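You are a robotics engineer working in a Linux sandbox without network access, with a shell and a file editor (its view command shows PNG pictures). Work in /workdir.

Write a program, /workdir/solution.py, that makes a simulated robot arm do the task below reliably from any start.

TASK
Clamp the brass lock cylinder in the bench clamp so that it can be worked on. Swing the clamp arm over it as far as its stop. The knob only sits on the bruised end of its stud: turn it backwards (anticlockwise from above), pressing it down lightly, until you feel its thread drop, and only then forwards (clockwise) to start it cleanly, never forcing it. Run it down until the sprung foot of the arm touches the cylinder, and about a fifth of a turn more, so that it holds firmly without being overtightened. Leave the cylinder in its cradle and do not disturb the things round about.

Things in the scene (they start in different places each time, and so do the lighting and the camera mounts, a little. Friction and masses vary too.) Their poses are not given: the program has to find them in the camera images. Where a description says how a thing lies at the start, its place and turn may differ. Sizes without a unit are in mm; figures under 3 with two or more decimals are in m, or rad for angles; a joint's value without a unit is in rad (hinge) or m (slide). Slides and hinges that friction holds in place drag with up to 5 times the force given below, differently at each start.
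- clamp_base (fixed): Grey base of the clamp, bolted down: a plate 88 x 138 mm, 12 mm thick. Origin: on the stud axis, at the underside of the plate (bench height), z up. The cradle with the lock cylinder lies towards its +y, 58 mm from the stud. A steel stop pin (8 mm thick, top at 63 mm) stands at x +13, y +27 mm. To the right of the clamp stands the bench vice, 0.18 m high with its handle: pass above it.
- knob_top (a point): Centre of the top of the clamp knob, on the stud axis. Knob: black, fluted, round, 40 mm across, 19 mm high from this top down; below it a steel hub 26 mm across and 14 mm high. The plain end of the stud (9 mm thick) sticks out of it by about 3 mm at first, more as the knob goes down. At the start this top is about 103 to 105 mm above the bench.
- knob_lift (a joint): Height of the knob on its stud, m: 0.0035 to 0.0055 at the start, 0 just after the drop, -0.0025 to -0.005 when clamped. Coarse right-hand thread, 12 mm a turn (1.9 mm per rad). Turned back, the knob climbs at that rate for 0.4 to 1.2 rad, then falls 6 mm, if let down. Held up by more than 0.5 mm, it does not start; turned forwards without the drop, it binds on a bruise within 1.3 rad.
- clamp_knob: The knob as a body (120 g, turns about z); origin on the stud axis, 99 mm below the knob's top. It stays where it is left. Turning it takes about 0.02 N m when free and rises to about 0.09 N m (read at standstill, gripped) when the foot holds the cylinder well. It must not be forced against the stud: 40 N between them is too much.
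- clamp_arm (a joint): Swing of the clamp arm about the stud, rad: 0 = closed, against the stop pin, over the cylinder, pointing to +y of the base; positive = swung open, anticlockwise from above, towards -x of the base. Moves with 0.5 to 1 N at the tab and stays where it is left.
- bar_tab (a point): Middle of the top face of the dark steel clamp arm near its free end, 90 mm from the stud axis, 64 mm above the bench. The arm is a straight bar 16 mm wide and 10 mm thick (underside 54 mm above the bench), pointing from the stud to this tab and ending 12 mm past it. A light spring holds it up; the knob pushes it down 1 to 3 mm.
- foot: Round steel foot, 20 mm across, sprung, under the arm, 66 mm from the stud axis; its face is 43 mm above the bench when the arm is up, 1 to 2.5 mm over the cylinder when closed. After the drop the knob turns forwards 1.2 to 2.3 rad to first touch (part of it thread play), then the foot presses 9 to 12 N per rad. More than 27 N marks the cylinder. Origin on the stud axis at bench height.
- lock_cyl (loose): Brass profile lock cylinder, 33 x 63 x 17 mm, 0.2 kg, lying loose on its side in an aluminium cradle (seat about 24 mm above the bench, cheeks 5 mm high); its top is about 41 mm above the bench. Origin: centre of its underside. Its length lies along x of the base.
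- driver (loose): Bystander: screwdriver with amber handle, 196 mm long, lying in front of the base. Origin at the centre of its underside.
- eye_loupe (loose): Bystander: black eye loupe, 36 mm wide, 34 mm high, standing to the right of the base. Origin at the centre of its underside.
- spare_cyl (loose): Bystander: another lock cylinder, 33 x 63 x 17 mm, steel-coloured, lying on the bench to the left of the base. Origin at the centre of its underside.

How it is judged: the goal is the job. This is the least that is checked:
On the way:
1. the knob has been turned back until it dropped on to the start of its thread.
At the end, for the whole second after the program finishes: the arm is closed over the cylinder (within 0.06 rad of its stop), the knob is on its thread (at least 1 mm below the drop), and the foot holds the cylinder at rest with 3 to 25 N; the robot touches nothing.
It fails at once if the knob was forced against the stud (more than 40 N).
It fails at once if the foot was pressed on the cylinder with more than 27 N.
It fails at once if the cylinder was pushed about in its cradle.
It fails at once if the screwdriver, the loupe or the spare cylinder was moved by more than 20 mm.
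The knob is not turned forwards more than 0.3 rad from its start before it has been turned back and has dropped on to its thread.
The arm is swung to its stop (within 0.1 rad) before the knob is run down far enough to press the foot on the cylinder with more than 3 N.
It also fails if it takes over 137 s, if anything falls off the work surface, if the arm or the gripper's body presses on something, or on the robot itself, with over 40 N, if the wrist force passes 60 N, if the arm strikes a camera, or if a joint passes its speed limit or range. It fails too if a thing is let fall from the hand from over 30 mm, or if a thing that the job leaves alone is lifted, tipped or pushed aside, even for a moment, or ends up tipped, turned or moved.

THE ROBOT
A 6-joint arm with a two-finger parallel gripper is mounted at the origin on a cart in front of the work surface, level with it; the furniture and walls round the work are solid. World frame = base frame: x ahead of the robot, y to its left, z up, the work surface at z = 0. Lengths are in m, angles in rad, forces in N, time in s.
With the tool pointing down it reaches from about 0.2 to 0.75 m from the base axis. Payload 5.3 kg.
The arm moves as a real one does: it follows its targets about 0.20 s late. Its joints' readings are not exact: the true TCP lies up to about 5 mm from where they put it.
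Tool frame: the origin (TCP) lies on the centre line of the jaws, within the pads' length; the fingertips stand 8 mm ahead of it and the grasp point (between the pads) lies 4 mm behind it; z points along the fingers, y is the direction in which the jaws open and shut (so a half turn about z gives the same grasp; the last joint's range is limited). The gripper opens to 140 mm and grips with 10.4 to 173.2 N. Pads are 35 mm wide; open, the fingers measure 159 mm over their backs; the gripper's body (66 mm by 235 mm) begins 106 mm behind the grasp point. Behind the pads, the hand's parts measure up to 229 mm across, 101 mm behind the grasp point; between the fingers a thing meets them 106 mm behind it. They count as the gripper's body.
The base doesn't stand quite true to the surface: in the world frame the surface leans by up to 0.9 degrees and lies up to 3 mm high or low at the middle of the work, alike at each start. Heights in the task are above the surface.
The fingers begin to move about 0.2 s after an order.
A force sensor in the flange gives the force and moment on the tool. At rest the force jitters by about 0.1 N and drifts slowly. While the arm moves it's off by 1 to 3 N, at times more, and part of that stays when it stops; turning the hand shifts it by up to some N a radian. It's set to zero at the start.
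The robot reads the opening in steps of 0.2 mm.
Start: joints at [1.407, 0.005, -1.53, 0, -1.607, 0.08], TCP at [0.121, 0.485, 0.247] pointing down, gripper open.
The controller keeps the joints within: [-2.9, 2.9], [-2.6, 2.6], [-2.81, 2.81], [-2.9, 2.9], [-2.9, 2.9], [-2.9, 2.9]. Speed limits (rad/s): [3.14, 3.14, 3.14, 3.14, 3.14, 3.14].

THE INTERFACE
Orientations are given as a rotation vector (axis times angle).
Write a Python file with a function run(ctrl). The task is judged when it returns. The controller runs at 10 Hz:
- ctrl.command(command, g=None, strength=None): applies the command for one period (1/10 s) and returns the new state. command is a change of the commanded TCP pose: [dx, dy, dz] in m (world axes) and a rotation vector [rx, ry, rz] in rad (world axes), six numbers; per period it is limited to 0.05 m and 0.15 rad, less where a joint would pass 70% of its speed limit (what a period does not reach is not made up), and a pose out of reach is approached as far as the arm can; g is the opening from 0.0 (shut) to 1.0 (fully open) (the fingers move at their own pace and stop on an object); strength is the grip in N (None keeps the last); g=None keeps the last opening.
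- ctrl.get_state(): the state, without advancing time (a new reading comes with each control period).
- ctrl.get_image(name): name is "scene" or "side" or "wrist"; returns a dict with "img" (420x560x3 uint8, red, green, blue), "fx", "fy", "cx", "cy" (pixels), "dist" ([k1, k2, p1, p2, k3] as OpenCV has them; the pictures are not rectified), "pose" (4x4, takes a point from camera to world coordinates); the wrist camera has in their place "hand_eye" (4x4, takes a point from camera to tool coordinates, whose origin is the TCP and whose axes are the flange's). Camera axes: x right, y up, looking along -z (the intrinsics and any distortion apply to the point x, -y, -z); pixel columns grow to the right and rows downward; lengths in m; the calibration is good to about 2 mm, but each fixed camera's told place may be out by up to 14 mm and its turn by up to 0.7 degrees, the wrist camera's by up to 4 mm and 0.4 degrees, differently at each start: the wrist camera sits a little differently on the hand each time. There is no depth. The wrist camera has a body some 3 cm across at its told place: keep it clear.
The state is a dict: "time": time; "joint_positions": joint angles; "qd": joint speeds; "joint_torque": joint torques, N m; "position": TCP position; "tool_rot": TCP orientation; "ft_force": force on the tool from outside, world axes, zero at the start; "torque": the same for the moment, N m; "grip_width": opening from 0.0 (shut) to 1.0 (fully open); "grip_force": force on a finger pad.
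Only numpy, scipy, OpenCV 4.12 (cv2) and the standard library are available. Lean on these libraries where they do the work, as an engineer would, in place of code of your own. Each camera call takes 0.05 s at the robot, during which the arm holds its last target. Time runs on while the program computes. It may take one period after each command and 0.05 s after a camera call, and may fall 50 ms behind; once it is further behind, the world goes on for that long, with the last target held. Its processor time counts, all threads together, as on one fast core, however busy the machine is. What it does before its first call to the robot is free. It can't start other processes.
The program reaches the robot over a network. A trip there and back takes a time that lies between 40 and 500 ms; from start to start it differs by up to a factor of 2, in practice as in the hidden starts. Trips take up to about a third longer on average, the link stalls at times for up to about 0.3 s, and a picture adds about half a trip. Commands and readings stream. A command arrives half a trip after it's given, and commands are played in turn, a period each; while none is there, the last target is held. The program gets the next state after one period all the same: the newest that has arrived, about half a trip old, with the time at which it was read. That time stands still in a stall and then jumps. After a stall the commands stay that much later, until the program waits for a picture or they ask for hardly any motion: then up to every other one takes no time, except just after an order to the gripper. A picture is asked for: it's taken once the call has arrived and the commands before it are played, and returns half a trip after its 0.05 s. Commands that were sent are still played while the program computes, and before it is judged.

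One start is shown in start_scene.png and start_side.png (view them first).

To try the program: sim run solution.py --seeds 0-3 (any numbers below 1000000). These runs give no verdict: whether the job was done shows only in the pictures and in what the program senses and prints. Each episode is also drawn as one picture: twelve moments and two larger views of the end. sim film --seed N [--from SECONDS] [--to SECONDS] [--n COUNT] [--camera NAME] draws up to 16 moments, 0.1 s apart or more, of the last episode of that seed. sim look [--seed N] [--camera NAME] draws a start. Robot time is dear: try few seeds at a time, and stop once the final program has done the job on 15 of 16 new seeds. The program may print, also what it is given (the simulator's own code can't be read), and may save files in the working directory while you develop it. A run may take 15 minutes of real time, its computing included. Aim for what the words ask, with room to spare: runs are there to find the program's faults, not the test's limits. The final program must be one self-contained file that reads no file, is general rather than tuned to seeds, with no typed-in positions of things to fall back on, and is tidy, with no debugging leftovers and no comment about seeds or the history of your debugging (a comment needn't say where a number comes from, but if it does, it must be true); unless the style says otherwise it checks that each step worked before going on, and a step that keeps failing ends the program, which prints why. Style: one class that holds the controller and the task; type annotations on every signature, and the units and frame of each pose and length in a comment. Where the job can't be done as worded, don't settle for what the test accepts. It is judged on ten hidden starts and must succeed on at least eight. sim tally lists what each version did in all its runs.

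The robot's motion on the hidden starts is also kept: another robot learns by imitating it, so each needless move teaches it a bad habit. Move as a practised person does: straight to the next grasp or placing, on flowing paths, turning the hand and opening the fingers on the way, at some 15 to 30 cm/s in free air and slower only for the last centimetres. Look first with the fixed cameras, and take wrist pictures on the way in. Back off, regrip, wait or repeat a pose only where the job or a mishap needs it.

View /workdir/start_scene.png

View /workdir/start_side.png

```bash
cd /workdir; ls -la; sim --help; sim run --help; sim look --help; sim film --help; nproc; python3 -V
```

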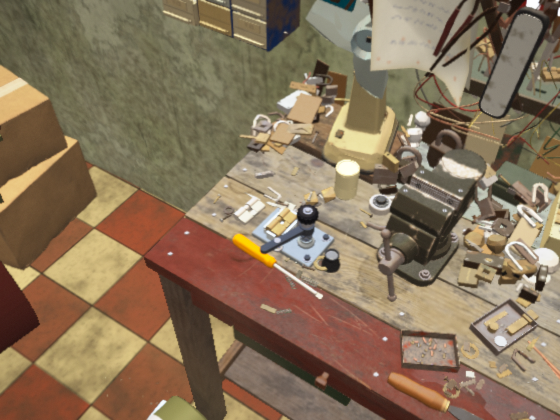

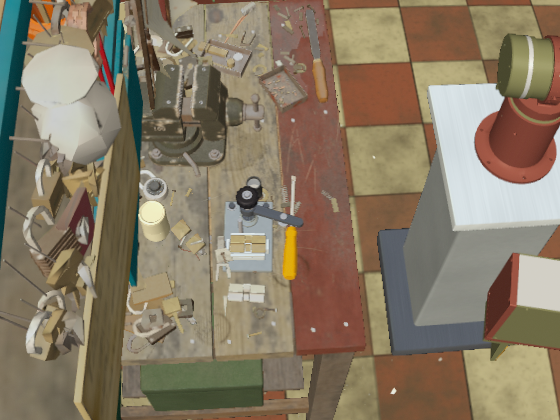

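```text
total 700
drwxr-xr-x  3 agent agent   4096 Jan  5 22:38 .
drwxr-xr-x 23 root  root    4096 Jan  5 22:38 ..
drwxr-xr-x  2 agent agent   4096 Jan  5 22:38 pics
-rw-r--r--  1 agent agent 384405 Jan  1  1970 start_scene.png
-rw-r--r--  1 agent agent 319408 Jan  1  1970 start_side.png
usage: sim [-h] {run,look,film,tally} ...

positional arguments:
  {run,look,film,tally}

options:
  -h, --help            show this help message and exit
usage: sim run [-h] [--seeds SEEDS] [--film] program

positional arguments:
  program

options:
  -h, --help     show this help message and exit
  --seeds SEEDS
  --film
usage: sim look [-h] [--seed SEED] [--camera CAMERA]

options:
  -h, --help       show this help message and exit
  --seed SEED
  --camera CAMERA
usage: sim film [-h] [--seed SEED] [--from START] [--to STOP] [--n N]
                [--camera CAMERA]

options:
  -h, --help       show this help message and exit
  --seed SEED
  --from START
  --to STOP
  --n N
  --camera CAMERA
4
Python 3.13.15
```

```bash
cd /workdir; mkdir -p d; cat > probe.py <<'E'
import pickle, numpy as np, time
def run(ctrl):
    s=ctrl.get_state(); print(s)
    D={n:ctrl.get_image(n) for n in ("scene","side","wrist")}
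    for n in D: print(n,{k:np.round(v,4).tolist() for k,v in D[n].items() if k!="img"})
    D['s']=ctrl.get_state(); print(D['s']['time'])
    pickle.dump(D,open(f"/workdir/d/start_{int(D['side']['img'].sum())}.pkl","wb"))
E
sim run probe.py --seeds 0-3; ls d pics; sim look --seed 5; sim look --seed 5 --camera wrist; sim tally
```

```text
seed 0: ran (2.85 s)
  peaks (forces smoothed over 0.04 s; joint_speed as a share of its limit): {'wrist_N': 0.06, 'joint_speed': 0.0}
  printed:
    {'time': 0.0, 'joint_positions': array([ 1.40720413e+00,  5.59901396e-03, -1.53023729e+00,  1.73454082e-04,
           -1.60670232e+00,  8.01937366e-02]), 'qd': array([ 1.03363111e-03, -7.00878595e-04, -2.19978289e-03, -1.05384469e-03,
           -1.72159006e-03, -6.28789038e-05]), 'joint_torque': array([-3.26035064e-01, -2.84198901e+01,  3.43744876e+01, -2.32113277e+00,
            2.35368779e-02,  1.68091629e-02]), 'position': array([0.12056295, 0.48498427, 0.24603277]), 'tool_rot': array([ 2.47465678e+00,  1.93454245e+00, -1.27773477e-03]), 'ft_force': array([0., 0., 0.]), 'torque': array([-6.54617779e-05, -9.21068128e-04,  5.57163690e-04]), 'grip_force': 0.0, 'grip_width': 1.0000285103349964}
    scene {'fx': 558.2997, 'fy': 558.2997, 'cx': 286.0403, 'cy': 216.3489, 'dist': [0.0473, 0.0, 0.0, 0.0, 0.0], 'pose': [[0.5336, 0.6701, -0.516, -0.0406], [-0.8449, 0.3956, -0.36, -0.2118], [-0.0371, 0.6281, 0.7772, 0.8605], [0.0, 0.0, 0.0, 1.0]]}
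    side {'fx': 787.6673, 'fy': 787.6673, 'cx': 267.0885, 'cy': 208.5145, 'dist': [-0.2581, 0.0, 0.0, 0.0, 0.0], 'pose': [[-0.9978, -0.0511, 0.0429, 0.5331], [0.0652, -0.8815, 0.4677, 0.7693], [0.0139, 0.4695, 0.8828, 1.2474], [0.0, 0.0, 0.0, 1.0]]}
    wrist {'fx': 322.2513, 'fy': 322.2513, 'cx': 278.2224, 'cy': 205.2191, 'dist': [0.0024, 0.0, 0.0, 0.0, 0.0], 'hand_eye': [[-0.0003, 0.9625, 0.2712, 0.0888], [1.0, 0.0003, -0.0001, 0.0079], [-0.0002, 0.2712, -0.9625, -0.1994], [0.0, 0.0, 0.0, 1.0]]}
    1.3917
seed 1: ran (3.06 s)
  peaks (forces smoothed over 0.04 s; joint_speed as a share of its limit): {'wrist_N': 0.06, 'joint_speed': 0.0}
  printed:
    {'time': 0.0, 'joint_positions': array([ 1.40720711e+00,  5.60174428e-03, -1.53024144e+00,  1.70488591e-04,
           -1.60670148e+00,  8.02016168e-02]), 'qd': array([-0.00042523,  0.00032752, -0.00188863, -0.00026363,  0.00233797,
            0.00177787]), 'joint_torque': array([ -0.31685991, -28.47537215,  34.39542848,  -2.31484936,
             0.0702914 ,   0.03928577]), 'position': array([0.12056252, 0.4849831 , 0.24602951]), 'tool_rot': array([ 2.47465667e+00,  1.93453238e+00, -1.28156214e-03]), 'ft_force': array([0., 0., 0.]), 'torque': array([0.0106757 , 0.00711673, 0.00402272]), 'grip_force': 0.0, 'grip_width': 1.0000285103349964}
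    scene {'fx': 558.2997, 'fy': 558.2997, 'cx': 286.0403, 'cy': 216.3489, 'dist': [0.0473, 0.0, 0.0, 0.0, 0.0], 'pose': [[0.5504, 0.645, -0.5302, -0.0211], [-0.8348, 0.4143, -0.3626, -0.191], [-0.0142, 0.6422, 0.7664, 0.8554], [0.0, 0.0, 0.0, 1.0]]}
    side {'fx': 787.6673, 'fy': 787.6673, 'cx': 267.0885, 'cy': 208.5145, 'dist': [-0.2581, 0.0, 0.0, 0.0, 0.0], 'pose': [[-0.9955, -0.0773, 0.0546, 0.5512], [0.0939, -0.8786, 0.4683, 0.7734], [0.0118, 0.4713, 0.8819, 1.2713], [0.0, 0.0, 0.0, 1.0]]}
    wrist {'fx': 322.2513, 'fy': 322.2513, 'cx': 278.2224, 'cy': 205.2191, 'dist': [0.0024, 0.0, 0.0, 0.0, 0.0], 'hand_eye': [[-0.0003, 0.9625, 0.2712, 0.0888], [1.0, 0.0003, -0.0001, 0.0079], [-0.0002, 0.2712, -0.9625, -0.1994], [0.0, 0.0, 0.0, 1.0]]}
    1.5833
seed 2: ran (2.69 s)
  peaks (forces smoothed over 0.04 s; joint_speed as a share of its limit): {'wrist_N': 0.06, 'joint_speed': 0.0}
  printed:
    {'time': 0.0, 'joint_positions': array([ 1.40721112e+00,  5.60184625e-03, -1.53023953e+00,  1.73176261e-04,
           -1.60670472e+00,  8.02040070e-02]), 'qd': array([-0.00068831, -0.00098963,  0.00125441,  0.00058533,  0.00131575,
           -0.0016141 ]), 'joint_torque': array([-3.25883068e-01, -2.85126678e+01,  3.43728341e+01, -2.32197624e+00,
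            2.73760513e-02, -3.05925721e-02]), 'position': array([0.12055936, 0.48498319, 0.24603027]), 'tool_rot': array([ 2.47465581e+00,  1.93453513e+00, -1.28606552e-03]), 'ft_force': array([0., 0., 0.]), 'torque': array([-0.00016388,  0.00155095,  0.00116956]), 'grip_force': 0.0, 'grip_width': 1.0000285103349964}
    scene {'fx': 558.2997, 'fy': 558.2997, 'cx': 286.0403, 'cy': 216.3489, 'dist': [0.0473, 0.0, 0.0, 0.0, 0.0], 'pose': [[0.5517, 0.6503, -0.5223, -0.0478], [-0.8339, 0.4204, -0.3575, -0.2056], [-0.013, 0.6328, 0.7742, 0.8613], [0.0, 0.0, 0.0, 1.0]]}
    side {'fx': 787.6673, 'fy': 787.6673, 'cx': 267.0885, 'cy': 208.5145, 'dist': [-0.2581, 0.0, 0.0, 0.0, 0.0], 'pose': [[-0.9969, -0.0721, 0.0312, 0.5584], [0.0784, -0.8908, 0.4476, 0.7733], [-0.0045, 0.4487, 0.8937, 1.2678], [0.0, 0.0, 0.0, 1.0]]}
    wrist {'fx': 322.2513, 'fy': 322.2513, 'cx': 278.2224, 'cy': 205.2191, 'dist': [0.0024, 0.0, 0.0, 0.0, 0.0], 'hand_eye': [[-0.0003, 0.9625, 0.2712, 0.0888], [1.0, 0.0003, -0.0001, 0.0079], [-0.0002, 0.2712, -0.9625, -0.1994], [0.0, 0.0, 0.0, 1.0]]}
    1.2583
seed 3: ran (3.74 s)
  peaks (forces smoothed over 0.04 s; joint_speed as a share of its limit): {'wrist_N': 0.06, 'joint_speed': 0.0}
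  printed:
    {'time': 0.0, 'joint_positions': array([ 1.40720823e+00,  5.60131019e-03, -1.53024250e+00,  1.72837693e-04,
           -1.60669747e+00,  8.02000470e-02]), 'qd': array([-0.00103573,  0.00100969,  0.00014373,  0.00100527, -0.0003793 ,
           -0.00111869]), 'joint_torque': array([-3.61295411e-01, -2.85753282e+01,  3.43633022e+01, -2.27450820e+00,
            4.73418458e-02, -6.18254711e-03]), 'position': array([0.1205612 , 0.48498465, 0.24602907]), 'tool_rot': array([ 2.47465716e+00,  1.93453829e+00, -1.28014841e-03]), 'ft_force': array([0., 0., 0.]), 'torque': array([-0.00840439,  0.00131636,  0.00640688]), 'grip_force': 0.0, 'grip_width': 1.0000285103349964}
    scene {'fx': 558.2997, 'fy': 558.2997, 'cx': 286.0403, 'cy': 216.3489, 'dist': [0.0473, 0.0, 0.0, 0.0, 0.0], 'pose': [[0.5915, 0.6177, -0.5183, -0.0356], [-0.8062, 0.4627, -0.3687, -0.1921], [0.0121, 0.6359, 0.7717, 0.866], [0.0, 0.0, 0.0, 1.0]]}
    side {'fx': 787.6673, 'fy': 787.6673, 'cx': 267.0885, 'cy': 208.5145, 'dist': [-0.2581, 0.0, 0.0, 0.0, 0.0], 'pose': [[-0.9996, -0.0037, 0.0262, 0.5327], [0.0152, -0.8905, 0.4547, 0.7744], [0.0217, 0.455, 0.8902, 1.2662], [0.0, 0.0, 0.0, 1.0]]}
    wrist {'fx': 322.2513, 'fy': 322.2513, 'cx': 278.2224, 'cy': 205.2191, 'dist': [0.0024, 0.0, 0.0, 0.0, 0.0], 'hand_eye': [[-0.0003, 0.9625, 0.2712, 0.0888], [1.0, 0.0003, -0.0001, 0.0079], [-0.0002, 0.2712, -0.9625, -0.1994], [0.0, 0.0, 0.0, 1.0]]}
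    2.1917
4 run
d:
start_79928150.pkl
start_83952937.pkl
start_86474440.pkl
start_86740071.pkl

pics:
picture: /workdir/pics/look_1.png
picture: /workdir/pics/look_2.png
version 1, probe.py: 4 runs, on seeds 0-3; peak wrist force 0 N, highest fall 0 mm, largest shift of a thing to be left alone 0 mm
The program as it stands hasn't run.
```

```bash
cd /workdir; ls -lt d pics; cat > mont.py <<'E'
import pickle,glob,cv2,numpy as np,os
rows=[]
for f in sorted(glob.glob('d/start*.pkl'),key=os.path.getmtime):
    D=pickle.load(open(f,'rb'))
    a=cv2.resize(D['scene']['img'][165:305,200:387],(560,420),interpolation=cv2.INTER_CUBIC)
    b=cv2.resize(D['side']['img'][160:300,170:357],(560,420),interpolation=cv2.INTER_CUBIC)
    rows.append(np.hstack([a,b,D['wrist']['img']]))
cv2.imwrite('d/m.png',np.vstack(rows)[...,::-1])
E
python3 mont.py
```

View /workdir/d/m.png

View /workdir/pics/look_1.png

```text
pics:
total 704
-rw-r--r-- 1 agent agent 325721 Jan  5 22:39 look_2.png
-rw-r--r-- 1 agent agent 391926 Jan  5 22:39 look_1.png

d:
total 8288
-rw-r--r-- 1 agent agent 2118610 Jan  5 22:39 start_83952937.pkl
-rw-r--r-- 1 agent agent 2118610 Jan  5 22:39 start_86474440.pkl
-rw-r--r-- 1 agent agent 2118610 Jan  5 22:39 start_79928150.pkl
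-rw-r--r-- 1 agent agent 2118610 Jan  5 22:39 start_86740071.pkl
```

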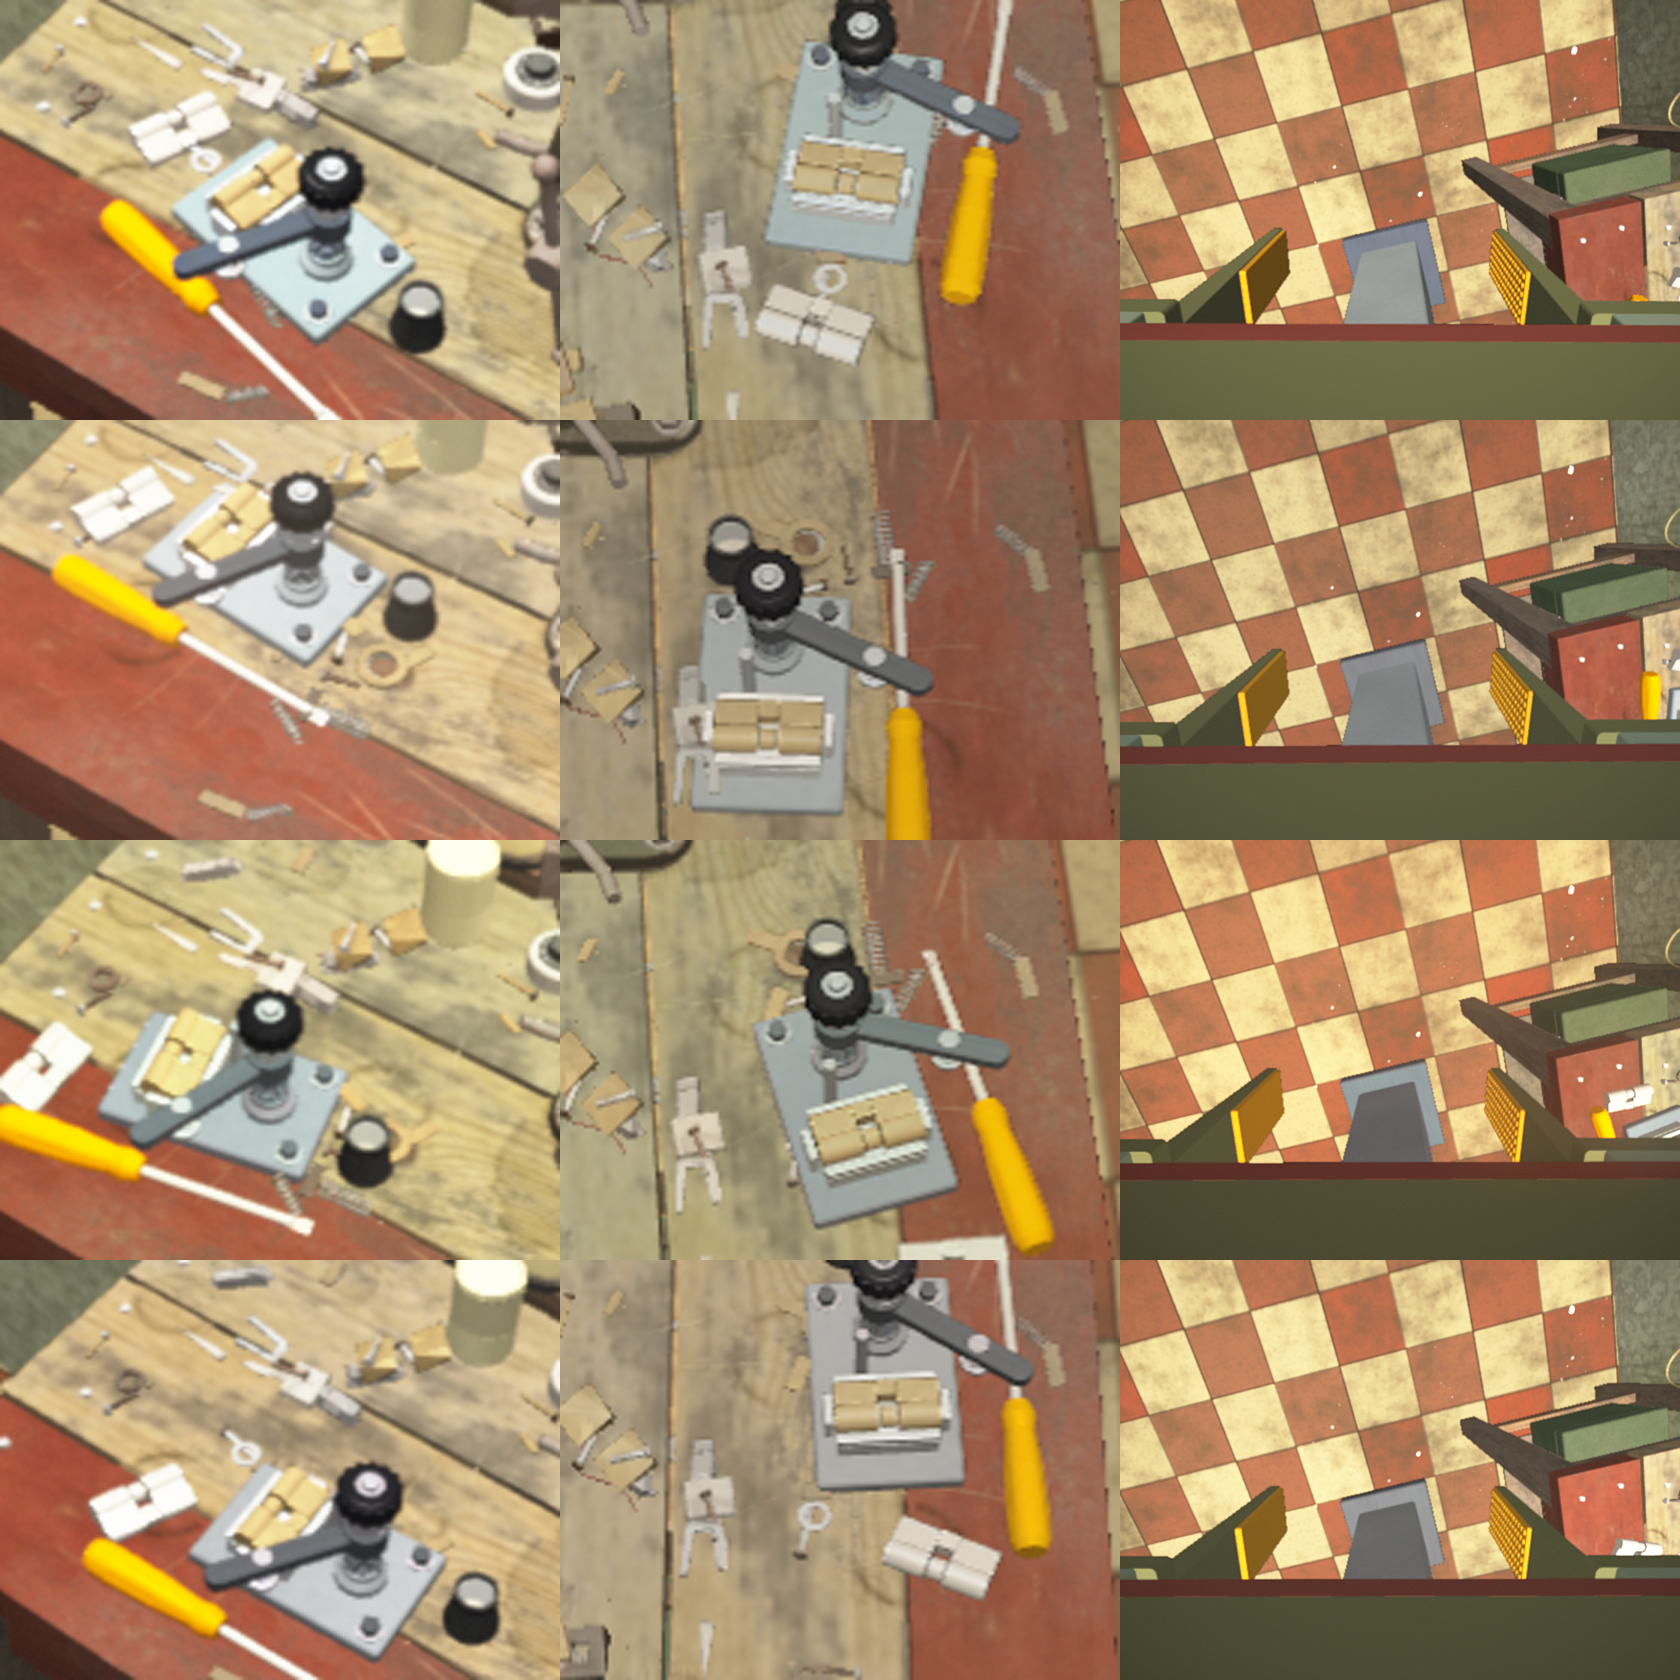

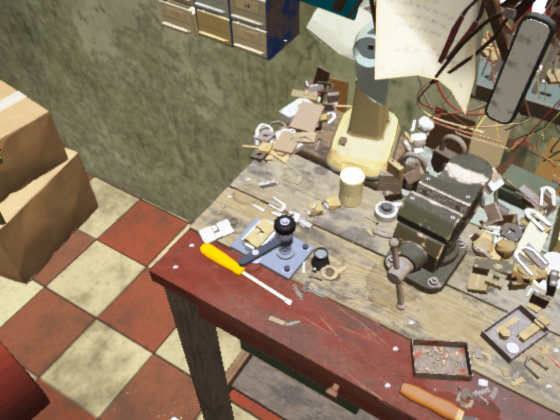

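```bash
cd /workdir; i=0; for f in $(ls -tr d/start_*.pkl); do mv $f d/s$i.pkl; i=$((i+1)); done
cat > geo.py <<'E'
import numpy as np,cv2,pickle
from scipy.spatial.transform import Rotation as R
def proj(c,P,T=None):
    T=np.array(c['pose']) if T is None else T
    q=(np.asarray(P)-T[:3,3])@T[:3,:3]
    x=q[...,0]/-q[...,2]; y=q[...,1]/q[...,2]
    k=1+c['dist'][0]*(x*x+y*y)
    return np.stack([c['fx']*x*k+c['cx'],c['fy']*y*k+c['cy']],-1)
def ray(c,uv,T=None):
    T=np.array(c['pose']) if T is None else T
    K=np.array([[c['fx'],0,c['cx']],[0,c['fy'],c['cy']],[0,0,1]])
    x,y=cv2.undistortPoints(np.array([[uv]],float),K,np.array(c['dist']))[0,0]
    return T[:3,3],T[:3,:3]@[x,-y,-1]
def onz(c,uv,z,T=None):
    o,d=ray(c,uv,T); return o+d*(z-o[2])/d[2]
def tri(rs):
    A=0;b=0
    for o,d in rs:
        d=d/np.linalg.norm(d);M=np.eye(3)-np.outer(d,d);A=A+M;b=b+M@o
    return np.linalg.solve(A,b)
E
python3 -c "
from geo import *
D=pickle.load(open('d/s0.pkl','rb'))
cv2.imwrite('d/m.png',cv2.resize(np.hstack([D['scene']['img'],D['side']['img']]),None,fx=1.75,fy=1.75,interpolation=cv2.INTER_CUBIC)[...,::-1])
for i,(a,b) in enumerate([((331,172),(863,24)),((302,492-420),(768,576-420)),((270,1012-840),(838,984-840)),((370,1485-1260),(884,1250-1260))]):
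    D=pickle.load(open(f'd/s{i}.pkl','rb'))
    a=(200+a[0]/3,165+a[1]/3);b=(170+(b[0]-560)/3,160+b[1]/3)
    print(tri([ray(D['scene'],a),ray(D['side'],b)]),onz(D['scene'],a,.106),onz(D['side'],b,.106))
"
```

View /workdir/d/m.png

```text
[0.49821458 0.1070345  0.08098168] [0.4733467  0.10051492 0.106     ] [0.50526767 0.1153447  0.106     ]
[0.52879472 0.15732508 0.0949446 ] [0.52754194 0.14891886 0.106     ] [0.52344137 0.16841156 0.106     ]
[0.48786874 0.15137857 0.10573263] [0.48972964 0.15027772 0.106     ] [0.48625797 0.15305929 0.106     ]
[0.47470252 0.08645267 0.10727214] [0.47084892 0.08912925 0.106     ] [0.47829902 0.08207098 0.106     ]
```

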